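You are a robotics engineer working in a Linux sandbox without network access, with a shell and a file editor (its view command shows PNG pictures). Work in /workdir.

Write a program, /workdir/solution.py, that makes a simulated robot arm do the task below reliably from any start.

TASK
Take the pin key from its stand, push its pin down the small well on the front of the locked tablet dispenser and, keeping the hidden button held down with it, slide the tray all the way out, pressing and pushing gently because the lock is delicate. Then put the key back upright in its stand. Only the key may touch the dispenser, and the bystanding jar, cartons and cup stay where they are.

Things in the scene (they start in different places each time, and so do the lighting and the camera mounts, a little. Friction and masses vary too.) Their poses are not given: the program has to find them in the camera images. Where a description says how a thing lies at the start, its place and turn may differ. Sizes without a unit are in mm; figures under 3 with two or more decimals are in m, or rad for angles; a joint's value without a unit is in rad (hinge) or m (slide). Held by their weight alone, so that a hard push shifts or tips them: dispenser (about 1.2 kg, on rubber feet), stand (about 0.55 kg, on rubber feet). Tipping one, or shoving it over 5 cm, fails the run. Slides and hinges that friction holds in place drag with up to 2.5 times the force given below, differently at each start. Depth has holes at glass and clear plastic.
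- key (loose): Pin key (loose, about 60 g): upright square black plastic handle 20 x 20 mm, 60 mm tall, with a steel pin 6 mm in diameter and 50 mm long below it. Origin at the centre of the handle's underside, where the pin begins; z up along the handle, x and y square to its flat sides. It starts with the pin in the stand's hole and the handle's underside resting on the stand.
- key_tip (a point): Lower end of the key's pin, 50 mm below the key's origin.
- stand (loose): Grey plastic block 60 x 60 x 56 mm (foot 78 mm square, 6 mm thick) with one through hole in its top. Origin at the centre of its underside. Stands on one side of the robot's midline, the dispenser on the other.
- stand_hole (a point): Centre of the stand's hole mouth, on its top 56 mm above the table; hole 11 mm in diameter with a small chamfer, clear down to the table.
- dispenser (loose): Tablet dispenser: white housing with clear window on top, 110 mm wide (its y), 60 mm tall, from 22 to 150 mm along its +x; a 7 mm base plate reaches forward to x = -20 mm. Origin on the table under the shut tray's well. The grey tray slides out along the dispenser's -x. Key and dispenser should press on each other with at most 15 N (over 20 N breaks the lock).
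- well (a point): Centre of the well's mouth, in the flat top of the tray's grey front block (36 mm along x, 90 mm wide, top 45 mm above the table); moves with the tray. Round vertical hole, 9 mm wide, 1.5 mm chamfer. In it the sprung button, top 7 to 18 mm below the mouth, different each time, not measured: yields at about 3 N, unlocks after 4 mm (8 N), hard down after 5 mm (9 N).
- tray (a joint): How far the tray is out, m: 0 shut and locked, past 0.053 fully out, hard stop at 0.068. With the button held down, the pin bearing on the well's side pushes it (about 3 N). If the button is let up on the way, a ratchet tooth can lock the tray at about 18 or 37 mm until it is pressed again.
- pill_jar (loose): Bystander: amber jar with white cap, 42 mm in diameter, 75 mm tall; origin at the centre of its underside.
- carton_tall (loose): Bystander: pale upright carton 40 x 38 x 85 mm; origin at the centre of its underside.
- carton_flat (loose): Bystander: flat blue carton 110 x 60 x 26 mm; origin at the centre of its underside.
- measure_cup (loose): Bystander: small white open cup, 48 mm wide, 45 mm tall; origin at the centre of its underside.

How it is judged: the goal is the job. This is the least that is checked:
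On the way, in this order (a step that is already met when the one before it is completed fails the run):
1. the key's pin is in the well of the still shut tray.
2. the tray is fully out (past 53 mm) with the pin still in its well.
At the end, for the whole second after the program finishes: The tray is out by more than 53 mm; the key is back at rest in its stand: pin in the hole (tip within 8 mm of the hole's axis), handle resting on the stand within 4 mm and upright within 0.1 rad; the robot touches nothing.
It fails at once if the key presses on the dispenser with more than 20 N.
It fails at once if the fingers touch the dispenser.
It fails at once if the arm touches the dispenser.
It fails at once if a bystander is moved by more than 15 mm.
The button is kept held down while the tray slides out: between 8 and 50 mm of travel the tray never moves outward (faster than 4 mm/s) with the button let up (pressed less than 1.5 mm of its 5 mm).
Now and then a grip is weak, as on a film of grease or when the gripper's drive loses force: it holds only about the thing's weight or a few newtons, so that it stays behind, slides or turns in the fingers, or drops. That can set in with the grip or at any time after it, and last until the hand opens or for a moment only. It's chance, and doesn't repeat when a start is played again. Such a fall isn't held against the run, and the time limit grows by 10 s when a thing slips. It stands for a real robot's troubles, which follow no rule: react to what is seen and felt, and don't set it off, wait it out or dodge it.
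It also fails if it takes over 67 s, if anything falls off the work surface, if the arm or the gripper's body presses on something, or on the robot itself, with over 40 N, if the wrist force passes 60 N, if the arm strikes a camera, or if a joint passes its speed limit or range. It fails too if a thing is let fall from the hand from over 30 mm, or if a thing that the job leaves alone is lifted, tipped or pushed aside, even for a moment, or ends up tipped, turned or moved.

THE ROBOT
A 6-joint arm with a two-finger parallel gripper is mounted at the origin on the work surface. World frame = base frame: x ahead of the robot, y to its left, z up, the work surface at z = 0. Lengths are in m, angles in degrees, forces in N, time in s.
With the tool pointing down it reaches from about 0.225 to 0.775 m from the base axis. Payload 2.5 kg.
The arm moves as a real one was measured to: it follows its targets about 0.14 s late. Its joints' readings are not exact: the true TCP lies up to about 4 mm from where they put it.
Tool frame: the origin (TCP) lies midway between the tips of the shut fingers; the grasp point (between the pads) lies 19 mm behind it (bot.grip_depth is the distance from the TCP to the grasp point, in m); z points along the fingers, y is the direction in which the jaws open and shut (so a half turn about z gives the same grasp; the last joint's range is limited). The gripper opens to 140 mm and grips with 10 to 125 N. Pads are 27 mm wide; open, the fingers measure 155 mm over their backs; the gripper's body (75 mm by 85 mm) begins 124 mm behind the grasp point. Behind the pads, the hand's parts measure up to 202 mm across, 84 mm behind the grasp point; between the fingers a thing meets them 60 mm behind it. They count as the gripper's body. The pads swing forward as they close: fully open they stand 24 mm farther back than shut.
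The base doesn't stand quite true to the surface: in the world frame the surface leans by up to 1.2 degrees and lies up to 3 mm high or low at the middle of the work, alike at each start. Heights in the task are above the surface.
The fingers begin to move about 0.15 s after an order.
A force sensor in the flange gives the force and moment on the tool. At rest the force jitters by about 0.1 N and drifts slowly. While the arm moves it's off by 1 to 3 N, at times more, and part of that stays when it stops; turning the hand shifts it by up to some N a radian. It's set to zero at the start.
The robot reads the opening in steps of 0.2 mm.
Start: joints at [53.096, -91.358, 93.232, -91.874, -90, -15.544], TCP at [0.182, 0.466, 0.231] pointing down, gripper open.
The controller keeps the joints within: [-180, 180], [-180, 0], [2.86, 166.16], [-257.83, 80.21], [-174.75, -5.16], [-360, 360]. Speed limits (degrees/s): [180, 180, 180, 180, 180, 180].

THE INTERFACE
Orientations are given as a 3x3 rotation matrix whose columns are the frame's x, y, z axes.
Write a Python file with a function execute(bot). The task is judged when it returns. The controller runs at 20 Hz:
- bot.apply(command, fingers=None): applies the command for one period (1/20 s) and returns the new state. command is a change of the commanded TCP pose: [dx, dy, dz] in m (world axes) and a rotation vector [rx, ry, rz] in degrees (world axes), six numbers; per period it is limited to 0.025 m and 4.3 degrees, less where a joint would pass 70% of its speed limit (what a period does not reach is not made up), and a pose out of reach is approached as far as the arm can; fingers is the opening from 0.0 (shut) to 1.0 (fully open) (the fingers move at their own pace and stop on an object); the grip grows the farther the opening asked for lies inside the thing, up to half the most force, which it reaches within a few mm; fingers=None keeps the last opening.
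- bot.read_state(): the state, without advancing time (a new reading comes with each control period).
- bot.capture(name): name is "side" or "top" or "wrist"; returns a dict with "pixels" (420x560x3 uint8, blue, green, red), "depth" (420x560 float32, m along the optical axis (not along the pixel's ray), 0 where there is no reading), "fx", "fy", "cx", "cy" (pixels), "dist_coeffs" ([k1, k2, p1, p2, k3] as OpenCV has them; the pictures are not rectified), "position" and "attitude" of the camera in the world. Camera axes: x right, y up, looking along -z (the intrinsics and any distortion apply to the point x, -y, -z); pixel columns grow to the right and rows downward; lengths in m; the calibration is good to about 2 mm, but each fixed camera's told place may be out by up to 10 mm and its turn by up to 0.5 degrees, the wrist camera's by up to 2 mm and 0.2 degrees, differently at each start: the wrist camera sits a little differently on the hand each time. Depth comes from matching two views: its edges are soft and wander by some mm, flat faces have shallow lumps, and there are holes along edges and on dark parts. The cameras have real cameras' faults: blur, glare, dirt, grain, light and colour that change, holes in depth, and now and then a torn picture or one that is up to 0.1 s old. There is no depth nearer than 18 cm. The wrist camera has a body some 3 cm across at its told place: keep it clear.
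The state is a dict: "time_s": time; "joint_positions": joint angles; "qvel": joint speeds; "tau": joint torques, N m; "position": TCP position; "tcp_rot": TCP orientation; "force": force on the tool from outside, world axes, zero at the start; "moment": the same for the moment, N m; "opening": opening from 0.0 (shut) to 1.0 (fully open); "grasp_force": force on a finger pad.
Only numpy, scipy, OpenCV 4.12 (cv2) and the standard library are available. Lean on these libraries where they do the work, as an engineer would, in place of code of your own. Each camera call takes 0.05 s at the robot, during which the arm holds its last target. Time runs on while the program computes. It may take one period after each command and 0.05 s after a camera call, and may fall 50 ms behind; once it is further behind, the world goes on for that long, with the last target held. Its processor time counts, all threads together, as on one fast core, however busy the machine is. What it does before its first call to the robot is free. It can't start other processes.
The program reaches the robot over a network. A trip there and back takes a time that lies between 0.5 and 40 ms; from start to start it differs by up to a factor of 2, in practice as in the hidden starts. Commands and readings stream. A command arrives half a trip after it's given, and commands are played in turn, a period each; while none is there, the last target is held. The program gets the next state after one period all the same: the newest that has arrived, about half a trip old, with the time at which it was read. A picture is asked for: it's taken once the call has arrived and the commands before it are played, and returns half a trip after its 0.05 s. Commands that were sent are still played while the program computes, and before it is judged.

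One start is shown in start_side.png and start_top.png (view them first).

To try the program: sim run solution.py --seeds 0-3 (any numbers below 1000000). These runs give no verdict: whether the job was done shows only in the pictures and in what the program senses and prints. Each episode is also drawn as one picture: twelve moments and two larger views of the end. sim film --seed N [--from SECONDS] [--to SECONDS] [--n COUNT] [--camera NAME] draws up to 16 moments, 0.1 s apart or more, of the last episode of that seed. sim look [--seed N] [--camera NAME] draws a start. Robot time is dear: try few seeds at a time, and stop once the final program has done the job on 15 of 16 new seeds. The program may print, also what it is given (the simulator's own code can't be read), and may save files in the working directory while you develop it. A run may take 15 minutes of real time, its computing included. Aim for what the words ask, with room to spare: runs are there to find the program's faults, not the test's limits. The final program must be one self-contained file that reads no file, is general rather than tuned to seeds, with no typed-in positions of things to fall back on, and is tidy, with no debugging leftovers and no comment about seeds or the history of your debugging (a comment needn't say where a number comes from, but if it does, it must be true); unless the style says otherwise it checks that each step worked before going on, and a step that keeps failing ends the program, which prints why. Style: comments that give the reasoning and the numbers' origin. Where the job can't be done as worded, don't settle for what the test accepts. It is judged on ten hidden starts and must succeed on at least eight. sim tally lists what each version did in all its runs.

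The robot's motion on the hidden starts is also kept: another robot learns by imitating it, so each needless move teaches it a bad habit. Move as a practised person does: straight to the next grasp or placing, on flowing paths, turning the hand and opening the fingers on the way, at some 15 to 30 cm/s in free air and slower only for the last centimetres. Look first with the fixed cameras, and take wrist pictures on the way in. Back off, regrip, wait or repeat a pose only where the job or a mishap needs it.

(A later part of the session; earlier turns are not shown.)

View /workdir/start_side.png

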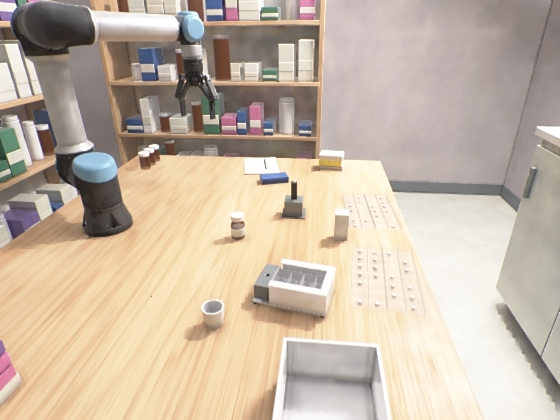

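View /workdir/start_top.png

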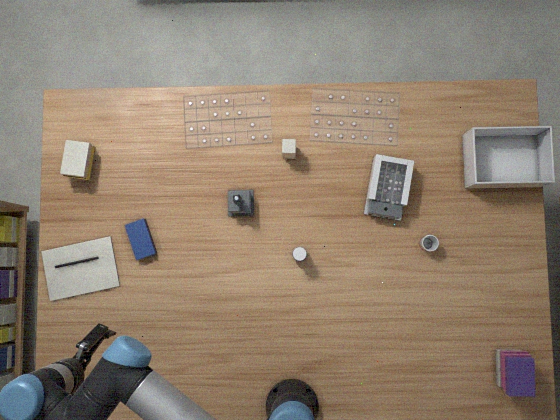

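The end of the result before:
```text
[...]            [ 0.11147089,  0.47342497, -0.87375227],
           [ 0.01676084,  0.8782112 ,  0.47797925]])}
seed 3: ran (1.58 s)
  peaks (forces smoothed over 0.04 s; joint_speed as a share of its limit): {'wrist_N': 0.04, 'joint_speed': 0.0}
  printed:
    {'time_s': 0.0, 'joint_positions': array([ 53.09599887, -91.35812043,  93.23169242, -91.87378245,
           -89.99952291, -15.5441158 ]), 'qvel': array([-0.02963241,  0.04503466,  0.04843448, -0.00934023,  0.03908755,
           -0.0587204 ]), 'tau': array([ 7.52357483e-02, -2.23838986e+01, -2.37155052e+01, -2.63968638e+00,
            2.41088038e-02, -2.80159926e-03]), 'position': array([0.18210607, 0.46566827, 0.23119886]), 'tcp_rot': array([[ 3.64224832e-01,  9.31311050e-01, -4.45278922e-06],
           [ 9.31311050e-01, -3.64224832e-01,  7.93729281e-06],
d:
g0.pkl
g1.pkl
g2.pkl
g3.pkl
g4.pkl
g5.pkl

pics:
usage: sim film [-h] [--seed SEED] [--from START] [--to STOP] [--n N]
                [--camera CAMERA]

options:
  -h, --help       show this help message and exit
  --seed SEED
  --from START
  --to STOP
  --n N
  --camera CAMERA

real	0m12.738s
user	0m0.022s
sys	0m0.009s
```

```bash
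cd /workdir; cat > v.py <<'E'
import pickle,numpy as np,cv2
def cloud(c):
    h,w=c['depth'].shape
    uv=np.stack(np.meshgrid(np.arange(w),np.arange(h)),-1).reshape(-1,1,2).astype(np.float32)
    K=np.array([[c['fx'],0,c['cx']],[0,c['fy'],c['cy']],[0,0,1]])
    n=cv2.undistortPoints(uv,K,c['dist_coeffs']).reshape(h,w,2)
    r=np.dstack([n[...,0],-n[...,1],-np.ones((h,w))])
    return (r*c['depth'][...,None])@c['attitude'].T+c['position']
if __name__=='__main__':
  for cam in ['top','side']:
    rows=[]
    for i in range(6):
        g=pickle.load(open(f'd/g{i}.pkl','rb'));c=g[cam][0]
        P=cloud(c)
        z=cv2.applyColorMap(np.clip((P[...,2]+.03)/.16*255,0,255).astype(np.uint8),cv2.COLORMAP_TURBO);z[c['depth']==0]=0
        rows.append(np.hstack([c['pixels'],z]))
    cv2.imwrite(f'{cam}.png',np.hstack([np.vstack(rows[:3]),np.vstack(rows[3:])]))
  g=pickle.load(open(f'd/g0.pkl','rb'));cv2.imwrite('w.png',g['wrist'][0]['pixels'])
E
python3 v.py; tail -3 log0; sim tally
```

View /workdir/top.png

View /workdir/side.png

View /workdir/w.png

```text
           [ 0.10061228,  0.44055675, -0.8920689 ],
           [-0.01993957,  0.89733139,  0.44090679]])}
6 run
version 1, grab.py: 6 runs, on seeds 0-5; peak wrist force 0 N, highest fall 0 mm, largest shift of a thing to be left alone 0 mm
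The program as it stands hasn't run.
```

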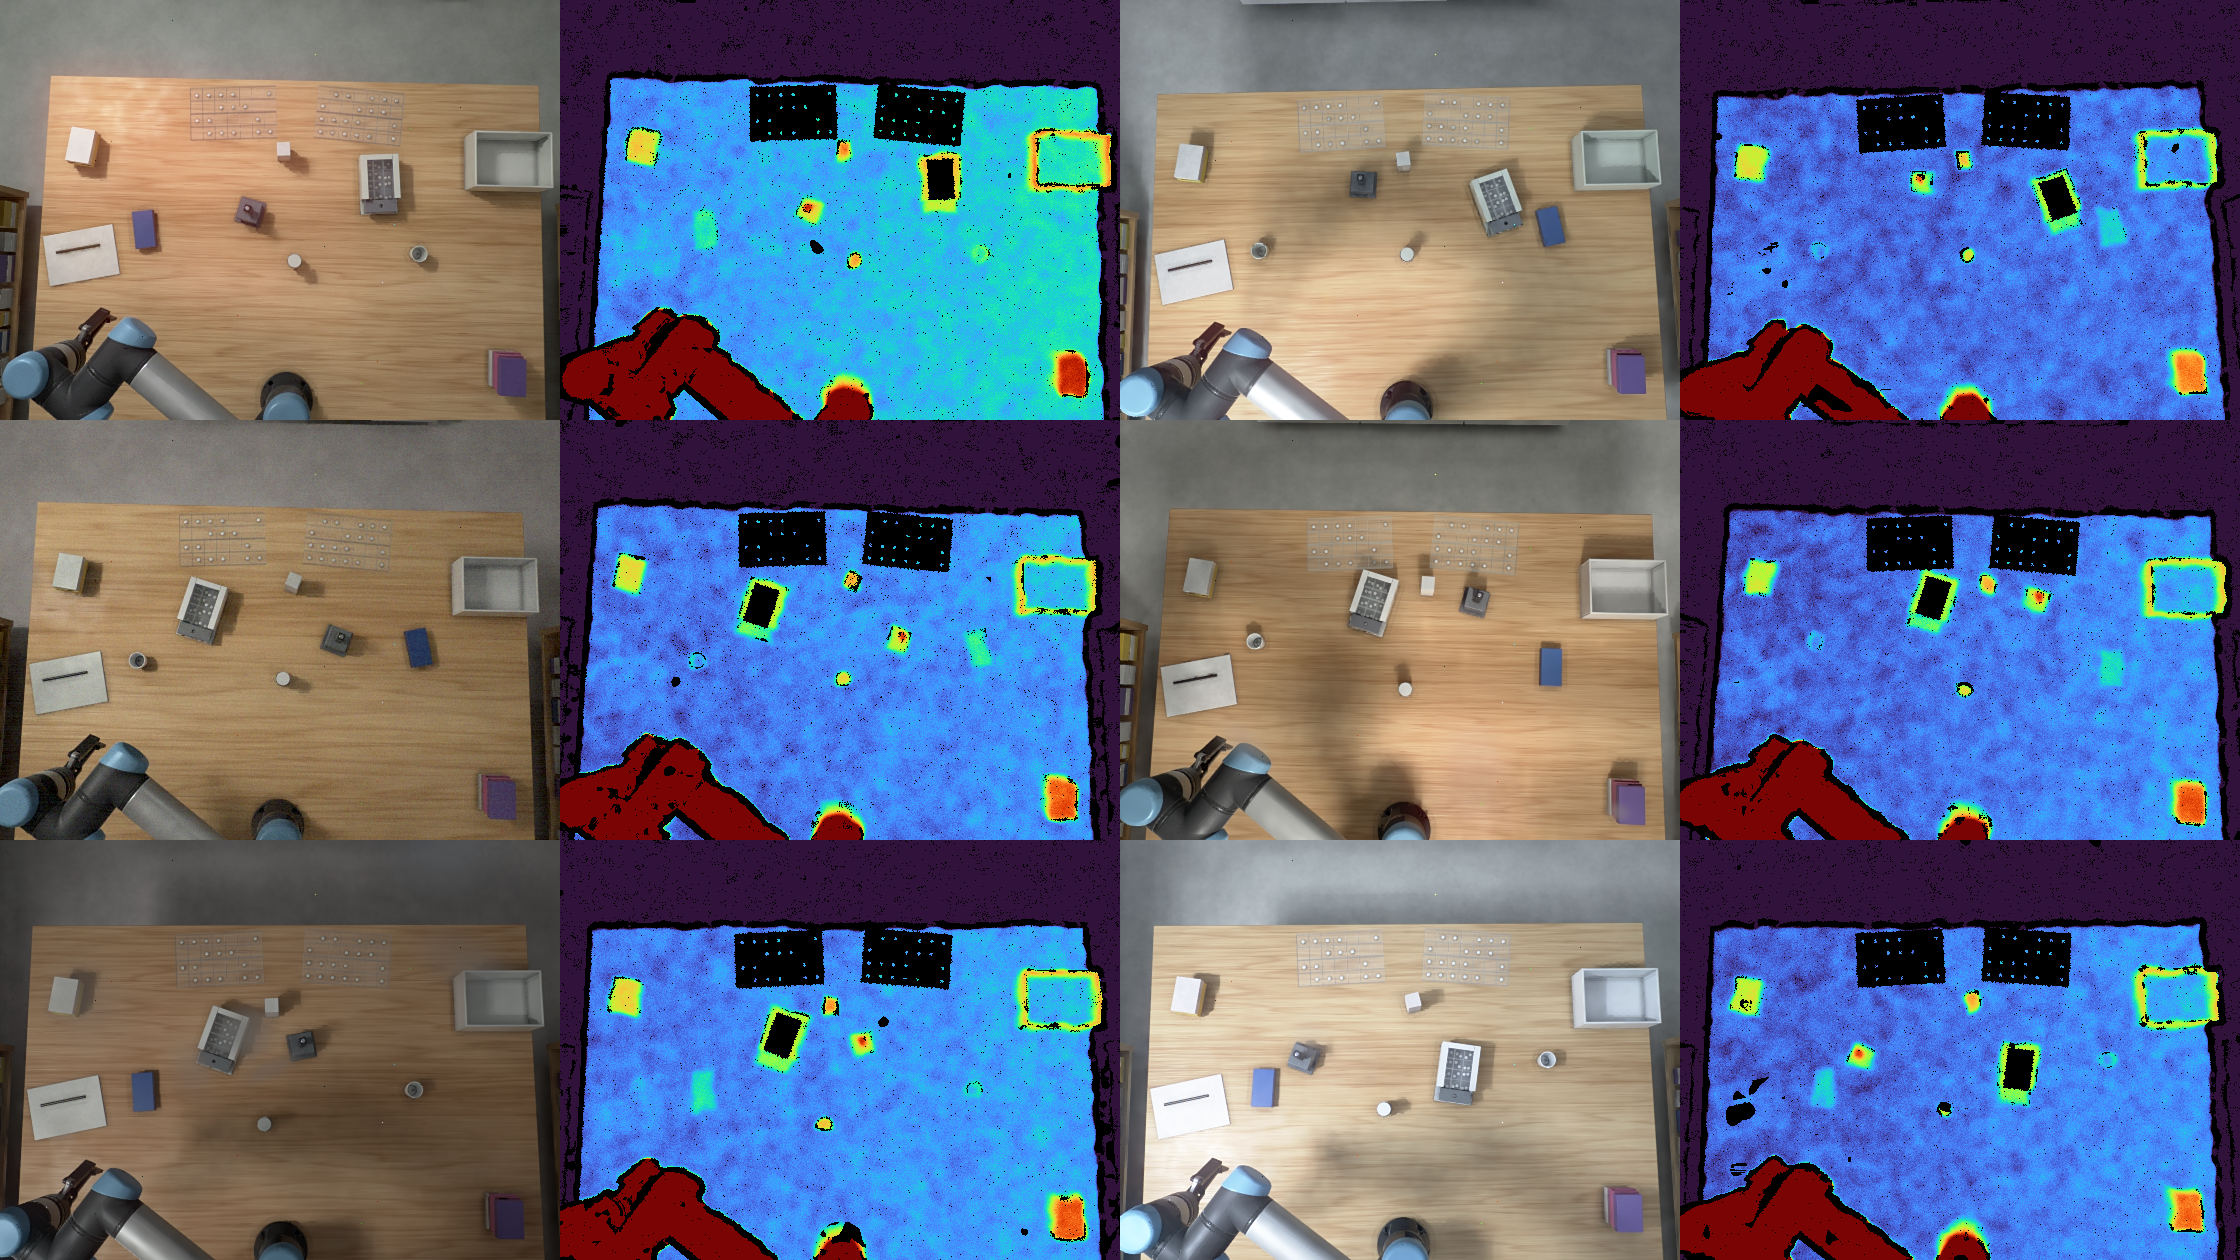

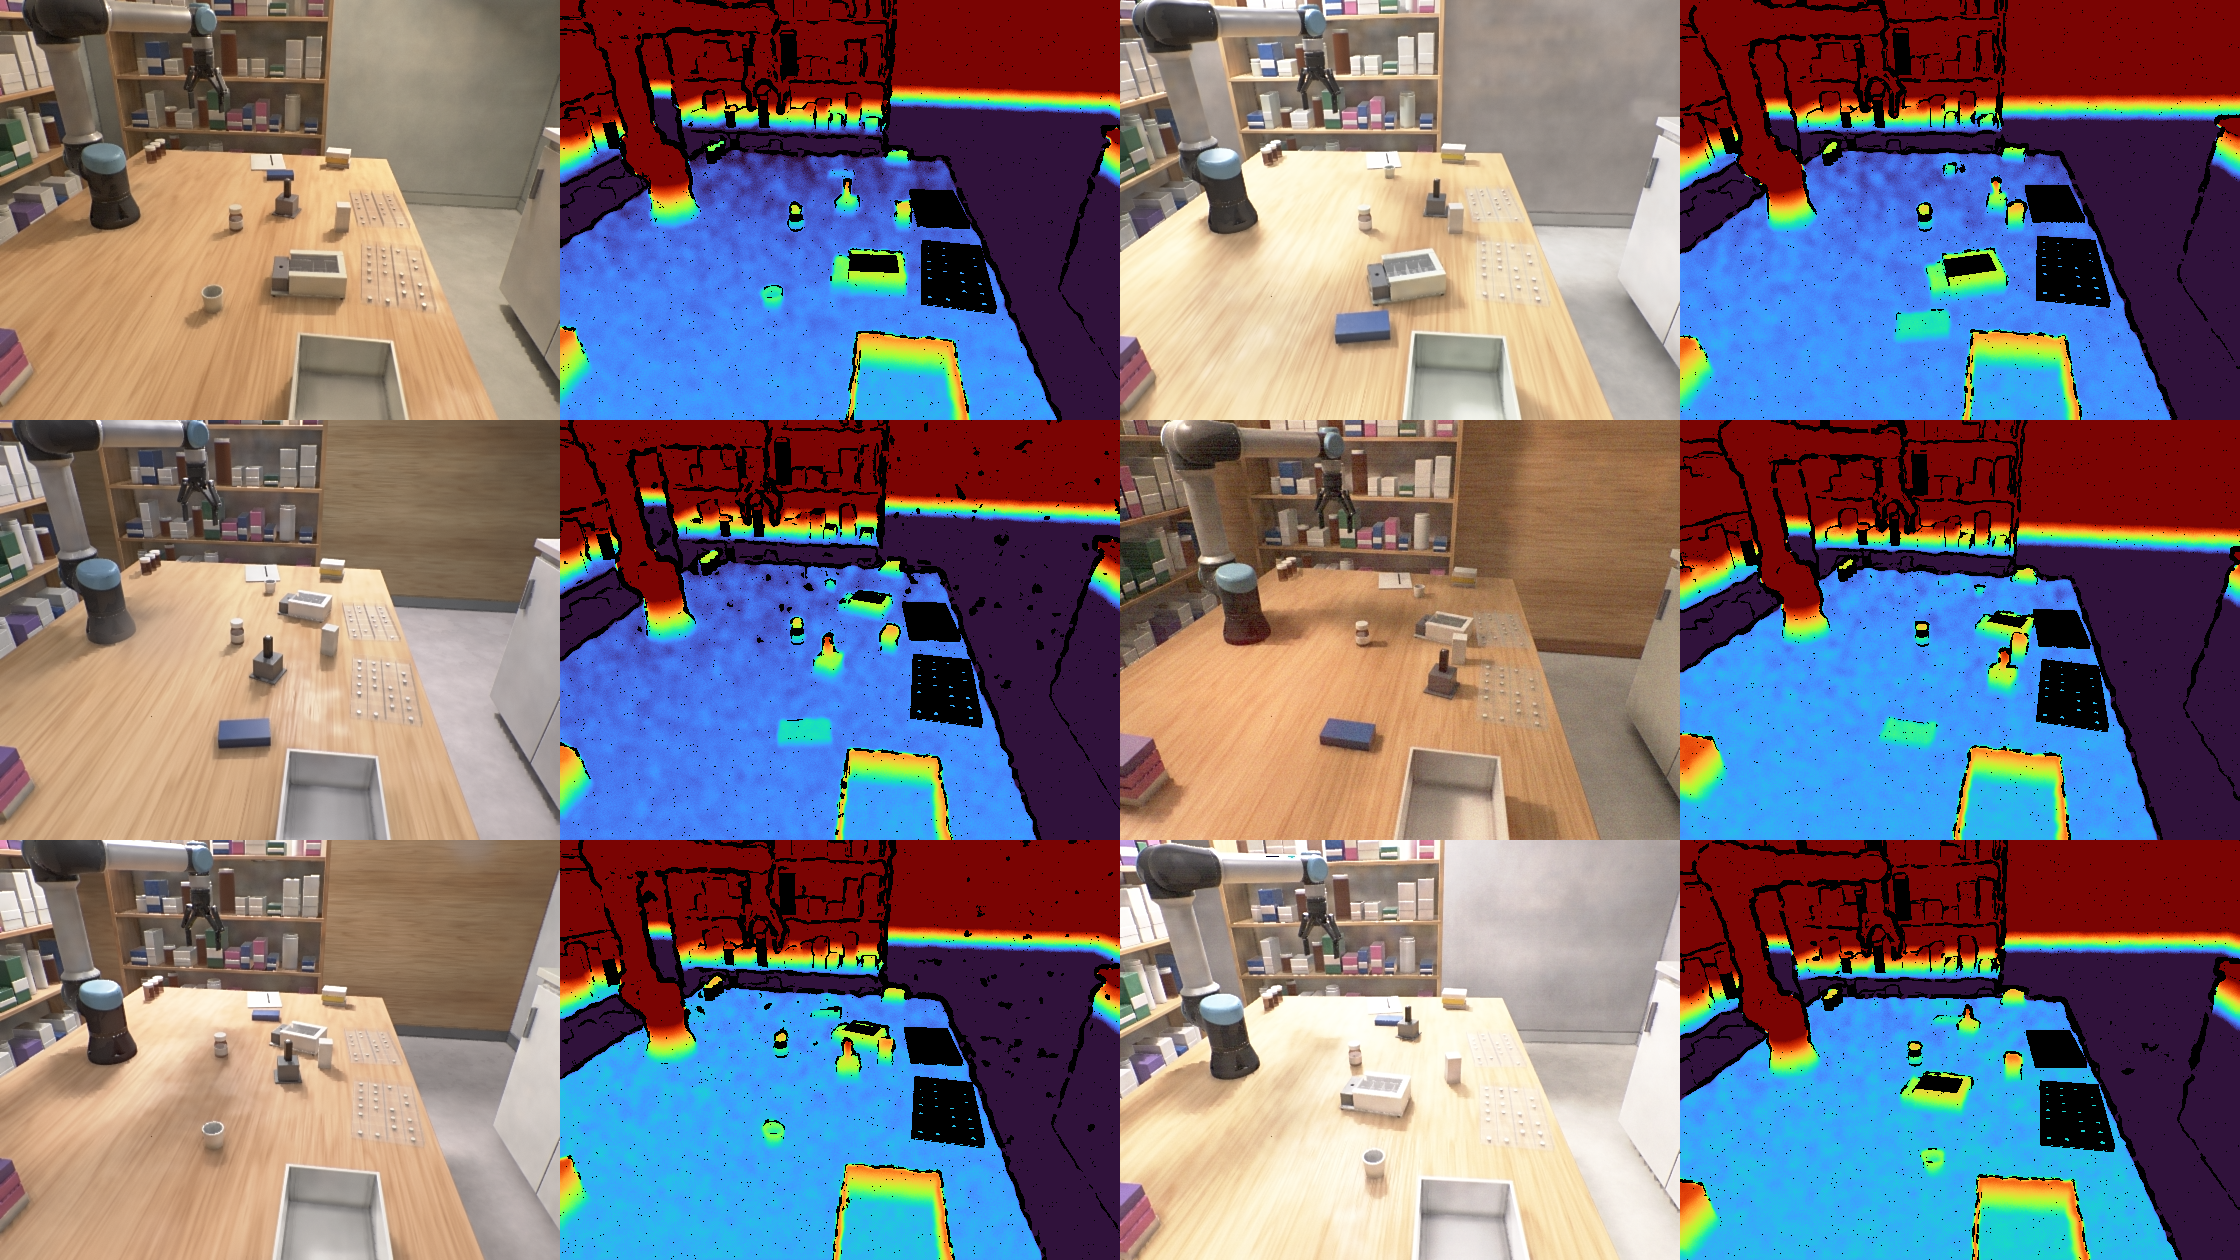

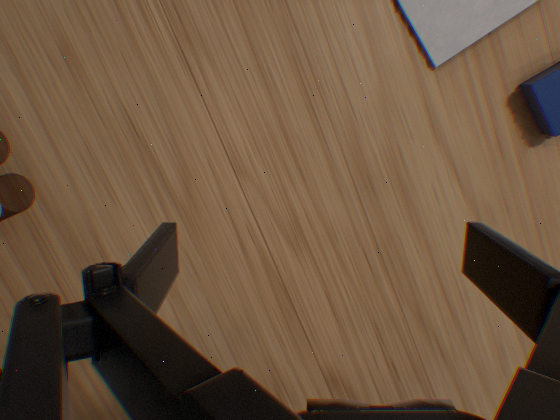

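```bash
cd /workdir; cat > t1.py <<'E'
import pickle,numpy as np,cv2
from v import cloud
ims=[]
for i in range(6):
    g=pickle.load(open(f'd/g{i}.pkl','rb'))
    for cam in ['side','top']:
        c=g[cam][0];P=cloud(c);ok=(c['depth']>0)&(P[...,0]>.2)&(P[...,0]<.8)&(abs(P[...,1])<.5)
        p=P[ok];A=np.c_[p[:,:2]-[.5,0],np.ones(len(p))];m=np.ones(len(p),bool)
        for t in(.03,.015,.008,.008):
            k=np.linalg.lstsq(A[m],p[m,2],rcond=None)[0];m=abs(A@k-p[:,2])<t
        print(i,cam,np.degrees(k[:2]).round(2),round(k[2],4),np.std((A@k-p[:,2])[m]).round(4))
    H=P[...,2]-(P[...,:2]-[.5,0])@k[:2]-k[2]
    z=cv2.applyColorMap(np.clip((H+.01)/.13*255,0,255).astype(np.uint8),cv2.COLORMAP_TURBO);z[c['depth']==0]=0
    ims.append(cv2.resize(np.hstack([c['pixels'][130:260,160:420],z[130:260,160:420]]),None,fx=3,fy=3,interpolation=cv2.INTER_NEAREST))
cv2.imwrite('o.png',np.vstack(ims[:5]))
E
python3 t1.py
```

View /workdir/o.png

```text
0 side [ 0.26 -1.02] -0.0097 0.0025
0 top [-0.27 -0.69] 0.0096 0.0038
1 side [ 0.45 -0.28] -0.006 0.0025
1 top [-0.08 -0.13] -0.0012 0.004
2 side [-0.27 -0.1 ] 0.0049 0.0025
2 top [-0.62 -0.07] 0.0015 0.004
3 side [ 0.07 -0.68] -0.0059 0.0025
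3 top [-0.07 -0.19] -0.0083 0.0039
4 side [-0.05 -0.27] 0.0014 0.0026
4 top [-0.17 -0.53] -0.0064 0.0038
5 side [ 0.28 -0.23] 0.0073 0.0026
5 top [-0.81 -0.24] -0.0048 0.004
```

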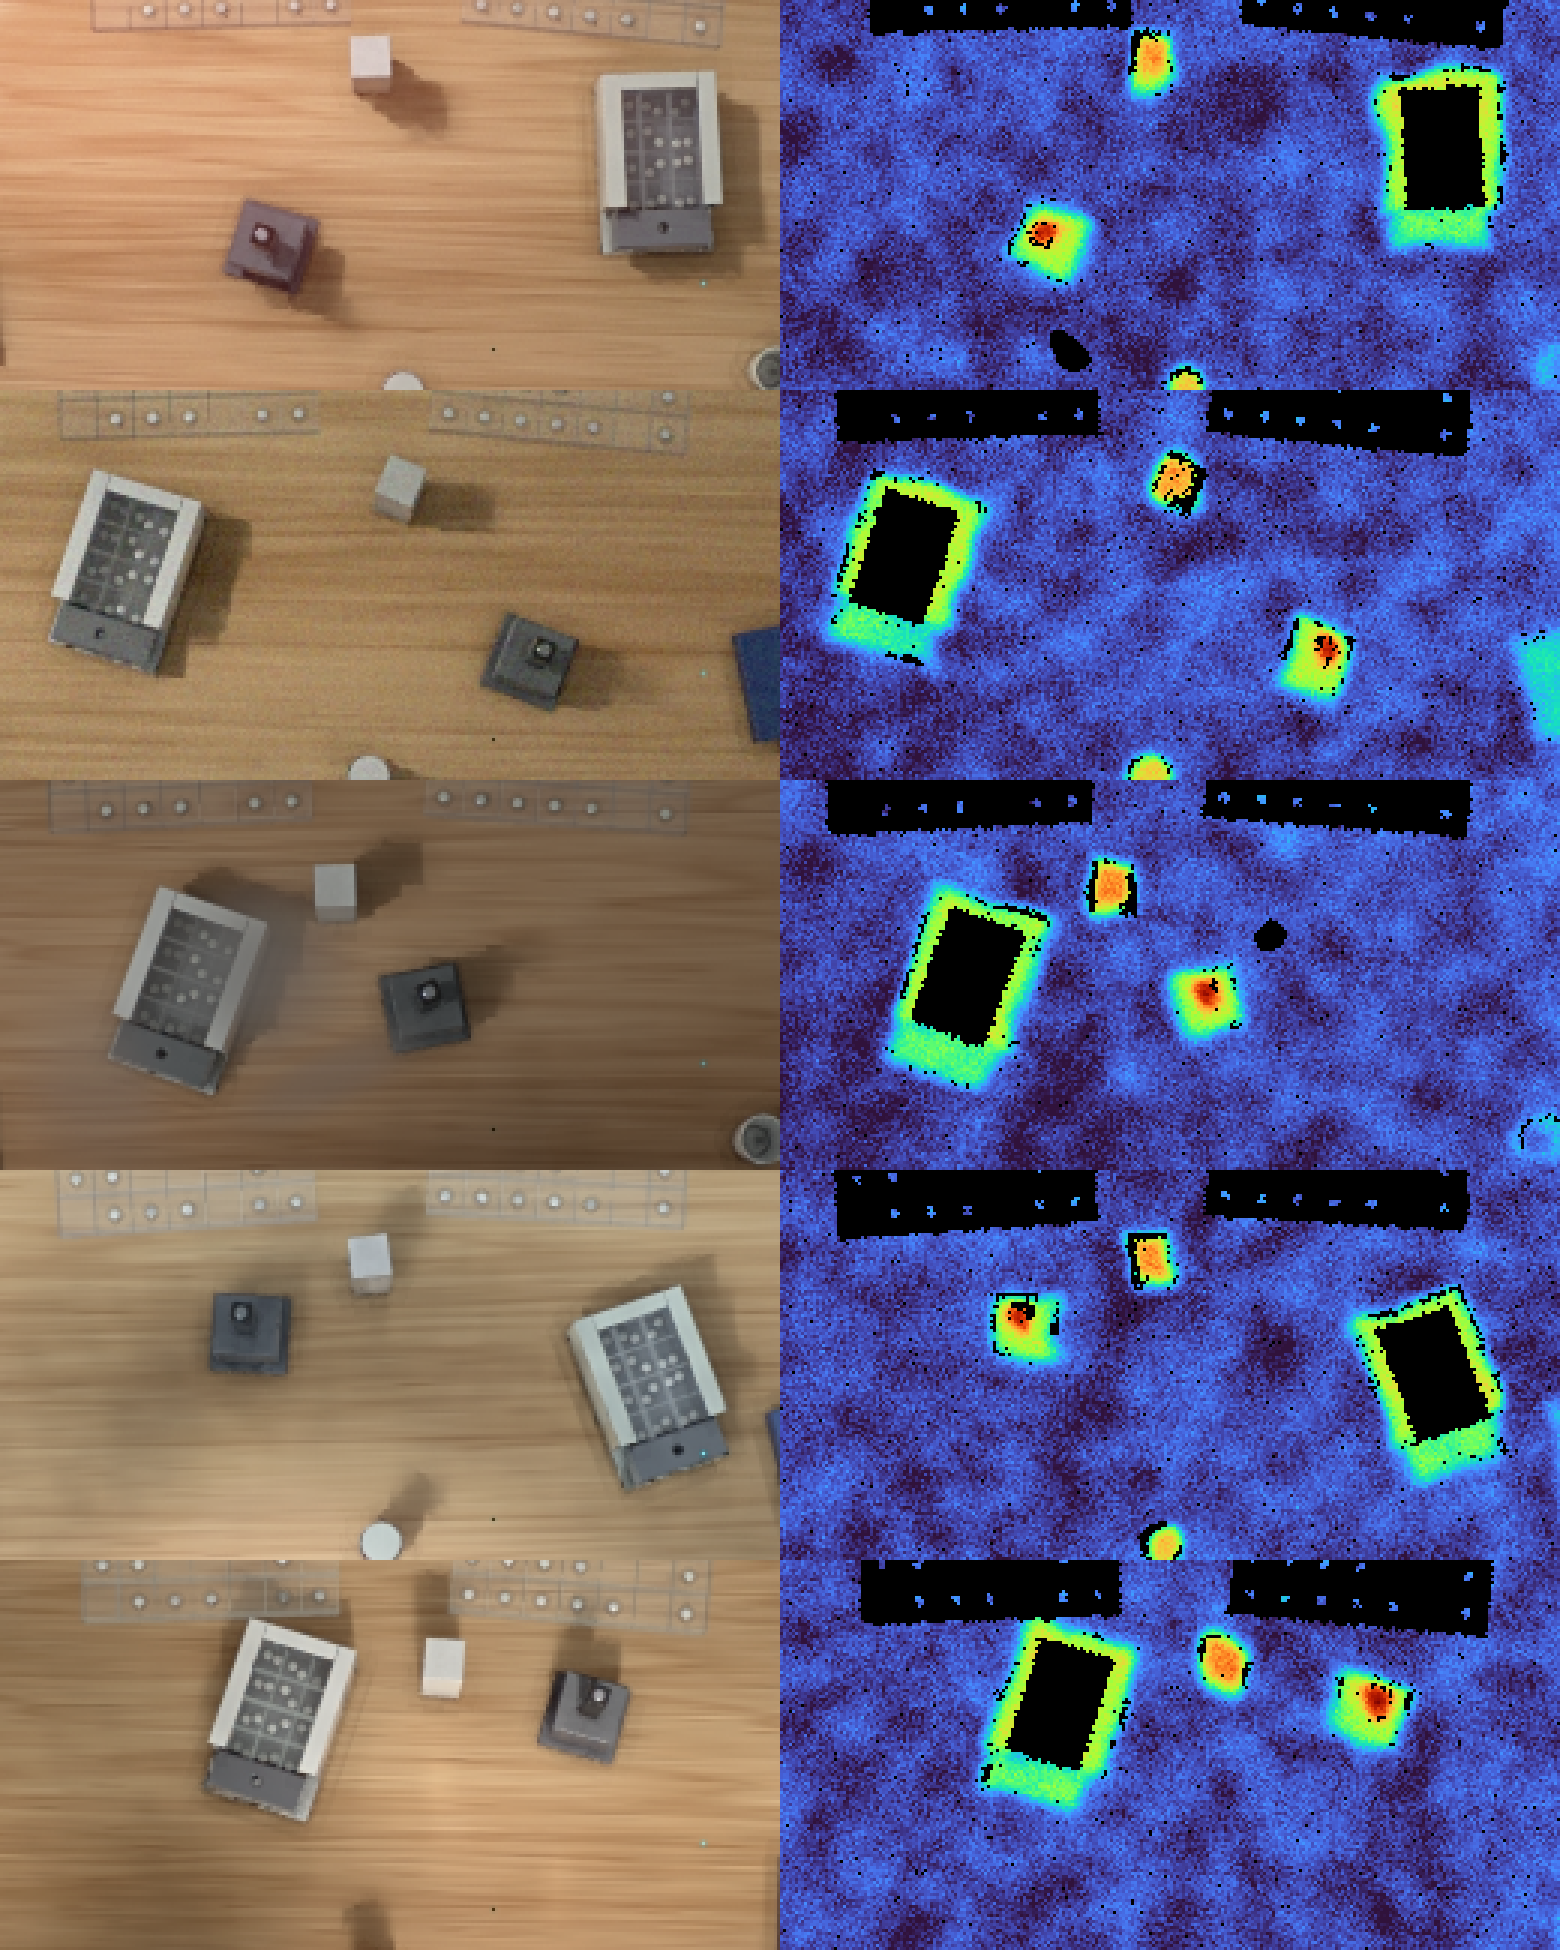

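```bash
cd /workdir; cat > coarse.py <<'E'
import numpy as np, cv2
from scipy.spatial.transform import Rotation as Rot
class View:
    def __init__(s,c):
        s.bgr=c['pixels'];s.depth=c['depth'];s.pos=np.array(c['position'])
        s.R=np.array(c['attitude'])*[1,-1,-1]
        s.K=np.array([[c['fx'],0,c['cx']],[0,c['fy'],c['cy']],[0,0,1]]);s.dist=np.array(c['dist_coeffs'],float)
    def rays(s,uv):
        uv=np.asarray(uv,float);n=(uv-s.K[:2,2])/s.K.diagonal()[:2]
        return np.concatenate([n,np.ones_like(n[...,:1])],-1)@s.R.T
    def project(s,p):
        q=(np.asarray(p)-s.pos)@s.R
        return q[...,:2]/q[...,2:]*s.K.diagonal()[:2]+s.K[:2,2]
    def at_z(s,uv,z):
        r=s.rays(uv);return s.pos+r*((z-s.pos[2])/r[...,2:])
    def cloud(s):
        h,w=s.depth.shape
        return s.pos+s.rays(np.dstack(np.meshgrid(np.arange(w),np.arange(h))))*s.depth[...,None]
def survey(v):
    P=v.cloud();ok=v.depth>0
    p=P[::4,::4][ok[::4,::4]];r=np.hypot(p[:,0],p[:,1]);p=p[(r<.8)&(p[:,0]>.15)&(abs(p[:,2])<.04)]
    A=np.c_[p[:,:2],np.ones(len(p))];m=np.ones(len(p),bool)
    for t in(.015,.008,.008):
        k=np.linalg.lstsq(A[m],p[m,2],rcond=None)[0];m=abs(A@k-p[:,2])<t
    H=np.where(ok,P[...,2]-P[...,:2]@k[:2]-k[2],0).astype(np.float32)
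    g=cv2.cvtColor(v.bgr,cv2.COLOR_BGR2GRAY)
    hole=cv2.morphologyEx((~ok).astype(np.uint8),cv2.MORPH_OPEN,np.ones((5,5)))
    def samp(im,p):
        uv=np.round(v.project(p)).astype(int);return im[uv[:,1].clip(0,419),uv[:,0].clip(0,559)]
    for c in cv2.findContours(hole,cv2.RETR_EXTERNAL,cv2.CHAIN_APPROX_NONE)[0]:
        q=v.at_z(c[:,0],.06+k[2])
        b=cv2.boxPoints(cv2.minAreaRect((q[:,:2]*1000).astype(np.float32)))/1000
        e=sorted([b[1]-b[0],b[2]-b[1]],key=np.linalg.norm);w,l=map(np.linalg.norm,e)
        if .055<w<.1 and .09<l<.14:
            ax=e[1]/l;ce=b.mean(0)
            def end(s):
                pts=np.array([[*(ce+s*ax*x+e[0]/w*y),.05+k[2]] for x in(.075,.08,.085) for y in np.linspace(-.03,.03,7)])
                return np.median(samp(H,pts))
            if end(1)>end(-1):ax=-ax
            well=ce-ax*.08;print('win',w,l,end(1),end(-1),well,np.degrees(np.arctan2(ax[1],ax[0])))
    hi=cv2.morphologyEx(((H>.035)&(H<.14)).astype(np.uint8),cv2.MORPH_CLOSE,np.ones((3,3)))
    n,lab,st,_=cv2.connectedComponentsWithStats(hi)
    for i in range(1,n):
        if 200<st[i,4]<900:
            m=(lab==i)&ok;ce=P[m].mean(0);top=np.percentile(H[m],97)
            if np.hypot(*ce[:2])<.8 and top>.08 and np.median(g[m])<.7*np.median(g[ok&(abs(H)<.01)]):
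                key=P[m&(H>.04)&(H<.07)].mean(0)[:2];print('stand',st[i,4],top,np.median(H[m]),key,P[m&(H>.085)].mean(0))
    return key,well,np.arctan2(ax[1],ax[0])
if __name__=='__main__':
    import pickle
    for i in range(6):
        for j in (0,1): survey(View(pickle.load(open(f'd/g{i}.pkl','rb'))['top'][j]))
E
python3 coarse.py
(sed '/^if __name__/,$d' coarse.py; cat <<'E'
import pickle,os
def down(a):  # a = heading of tool y
    y=np.array([np.cos(a),np.sin(a),0]);z=np.array([0,0,-1.]);return np.c_[np.cross(y,z),y,z]
def execute(bot):
    s=bot.read_state();T={'p':s['position'].copy(),'R':s['tcp_rot'].copy()};log=[];pics=[]
    def step(p,R,f=None):
        s=bot.apply(np.r_[p-T['p'],np.degrees(Rot.from_matrix(R@T['R'].T).as_rotvec())],f);T['p']=p;T['R']=R;log.append((p,R,s))
    def go(p,R,dur,f=None,snap=()):
        p=np.array(p);p0=T['p'];R0=T['R'];rv=Rot.from_matrix(R@R0.T).as_rotvec();n=int(dur*20)
        for i in range(1,n+1):
            u=i/n;u=u**3*(10-15*u+6*u*u);step(p0+(p-p0)*u,Rot.from_rotvec(rv*u).as_matrix()@R0,f)
            if i in snap:pic()
        for i in range(6):step(p,R)
    def pic(): 
        c=bot.capture('wrist');pics.append((c,bot.read_state(),len(log)))
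    top=bot.capture('top');key,well,a=survey(View(top))
    go([*key,.2],down(0),2.5,.4,(35,42));pic()
    go([*key,.14],down(0),.7);pic()
    go([*well,.2],down(a),2.5);pic()
    go([*well,.135],down(a),.7);pic()
    i=len([f for f in os.listdir('d') if f.startswith('e')])
    pickle.dump(dict(top=top,pics=pics,log=log,key=key,well=well,a=a),open('d/e%d.pkl'%i,'wb'))
E
) > ex.py; sim run ex.py --seeds 6-8
cat > s.py <<'E'
import pickle,numpy as np,cv2
from v import cloud
rows=[]
for i in range(3):
    g=pickle.load(open(f'd/e{i}.pkl','rb'));a=[];b=[]
    for c,s,_ in g['pics'][2:]:
        P=cloud(c);z=cv2.applyColorMap(np.clip((P[...,2]+.01)/.14*255,0,255).astype(np.uint8),cv2.COLORMAP_TURBO);z[c['depth']==0]=0
        a.append(c['pixels']);b.append(z)
    rows+=[np.hstack(a),np.hstack(b)]
cv2.imwrite('o.png',np.vstack(rows[:3]+rows[4:5]))
E
python3 s.py
```

View /workdir/o.png

```text
win 0.07407753 0.1171391 0.020287964 0.041670013 [ 0.558372   -0.27015954] 3.3618023
stand 637 0.13326998 0.06667788 [ 0.04840625 -0.00202391] [ 0.04721386 -0.00081555  0.11915715]
win 0.059140023 0.112941034 -0.59472275 0.61375886 [-0.02371223  0.612238  ] 91.21938
win 0.07424505 0.11688188 0.013326092 0.038566764 [ 0.5585929  -0.27056485] 3.6115725
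win 0.07400676 0.106951915 -0.0024518159 -0.0006568101 [0.8971735  0.50623804] 88.826546
stand 728 0.13604134 0.06976835 [ 0.04804811 -0.00092665] [ 0.04528384 -0.00020722  0.11846406]
win 0.077926725 0.1174627 0.012047798 0.039130773 [0.5612274  0.25412348] -14.268835
stand 409 0.10351134 0.05617515 [ 0.54379944 -0.16466711] [ 0.5503658  -0.17160858  0.09798494]
stand 605 0.13531187 0.06866588 [0.04987979 0.00224825] [0.05236209 0.0025152  0.10634301]
win 0.09182055 0.13460931 0.0007313627 0.04196423 [0.5702623  0.25938815] -13.375058
stand 429 0.10763579 0.058110308 [ 0.54201204 -0.16583381] [ 0.54746242 -0.16834523  0.09846519]
stand 628 0.13212974 0.06381273 [0.05280744 0.00193577] [0.05384305 0.0091352  0.10434928]
win 0.07773911 0.118160866 0.009347877 0.046565454 [0.53383946 0.19545142] -21.225746
stand 396 0.10845631 0.056607746 [ 0.58320268 -0.06092502] [ 0.58382481 -0.05913009  0.09957937]
stand 302 0.12449787 0.058241613 [0.04821634 0.039105  ] [0.04143755 0.04551448 0.10655733]
win 0.05781235 0.12490262 0.6092278 0.61838466 [0.02507745 0.37618873] 89.23908
win 0.07655535 0.11712889 0.017315961 0.04612927 [0.53338176 0.19299372] -19.510794
stand 647 0.13351098 0.06692844 [0.04553786 0.00921439] [0.04957294 0.00612309 0.10817143]
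win 0.077265754 0.11944183 0.0023800042 0.045439817 [ 0.51183605 -0.28632766] 18.319937
stand 343 0.102935545 0.053973604 [0.63788513 0.13402988] [0.64174938 0.13637941 0.08922092]
stand 578 0.13583018 0.06850776 [0.03290584 0.02569849] [0.03798062 0.01411103 0.10336208]
win 0.078092635 0.117422104 0.018993031 0.042074848 [ 0.5106001 -0.2874217] 18.683702
stand 391 0.10726706 0.057297293 [0.64082059 0.13023397] [0.6439744  0.13378316 0.09122734]
stand 614 0.1360897 0.07167474 [0.03531361 0.01707119] [0.03938485 0.01415709 0.10285731]
win 0.07494304 0.116345406 0.0122013595 0.04448804 [0.57877886 0.12448254] -17.106693
stand 678 0.13367626 0.06640163 [0.04062949 0.00731342] [3.84760325e-02 2.86951997e-05 1.00711944e-01]
win 0.0748913 0.11568435 0.005187793 0.04836755 [0.5778921  0.12342985] -16.423239
win 0.07441568 0.095617436 -0.7631792 0.0011621607 [0.81014454 0.68715316] 3.354384
stand 697 0.13213733 0.066894315 [0.03975575 0.00425876] [ 0.03792438 -0.00337722  0.10271659]
win 0.0743994 0.11643867 0.016120592 0.04775827 [ 0.41544724 -0.14923678] -8.991795
stand 702 0.13537024 0.064645424 [0.04129748 0.01158777] [0.04178411 0.01995877 0.10413814]
win 0.09485108 0.11714692 0.01216282 0.042950623 [ 0.4161429  -0.14098737] -8.562465
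stand 685 0.13396075 0.06528807 [0.04314787 0.00740478] [0.04513862 0.01309057 0.10424662]
seed 6: stopped at 1.88 s: the arm or the gripper's body pressed on something with over 40 N (1.88 s)
  peaks (forces smoothed over 0.04 s; joint_speed as a share of its limit): {'wrist_N': 49.76, 'joint_speed': 0.69}
  printed:
    win 0.07360987 0.11447702 0.004966083 0.045592844 [0.44210136 0.259619  ] -4.7038217
    stand 393 0.10578433 0.053267274 [ 0.56112903 -0.2241647 ] [ 0.55833349 -0.22925433  0.10847128]
    stand 622 0.13617933 0.07318334 [ 0.04254533 -0.01531245] [ 0.04665493 -0.01380066  0.11373244]
seed 7: stopped at 1.90 s: the arm or the gripper's body pressed on something with over 40 N (1.9 s)
  peaks (forces smoothed over 0.04 s; joint_speed as a share of its limit): {'wrist_N': 47.98, 'joint_speed': 0.69}
  printed:
    win 0.07559526 0.11779888 0.020488456 0.04473002 [ 0.56133825 -0.10229216] -10.883516
    win 0.07191861 0.12042024 -0.7573421 -9.810929e-05 [ 0.91759884 -0.59899974] -94.13313
    stand 664 0.13535555 0.06866173 [ 0.04480105 -0.00166791] [ 0.04764213 -0.00618993  0.10735677]
seed 8: stopped at 1.91 s: the arm or the gripper's body pressed on something with over 40 N (1.91 s)
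  peaks (forces smoothed over 0.04 s; joint_speed as a share of its limit): {'wrist_N': 47.11, 'joint_speed': 0.69}
  printed:
    win 0.07406037 0.114449136 0.008859475 0.0435669 [0.4239595 0.3335916] 11.073889
    stand 683 0.13323598 0.065278836 [0.04857477 0.0001381 ] [ 0.04616781 -0.00265126  0.11133277]
seed 6 drawn, picture: /workdir/pics/film_9_6.png
seed 7 drawn, picture: /workdir/pics/film_9_7.png
seed 8 drawn, picture: /workdir/pics/film_9_8.png
3 run
Traceback (most recent call last):
  File "/workdir/s.py", line 5, in <module>
    g=pickle.load(open(f'd/e{i}.pkl','rb'));a=[];b=[]
                  ~~~~^^^^^^^^^^^^^^^^^^^^
FileNotFoundError: [Errno 2] No such file or directory: 'd/e0.pkl'
```

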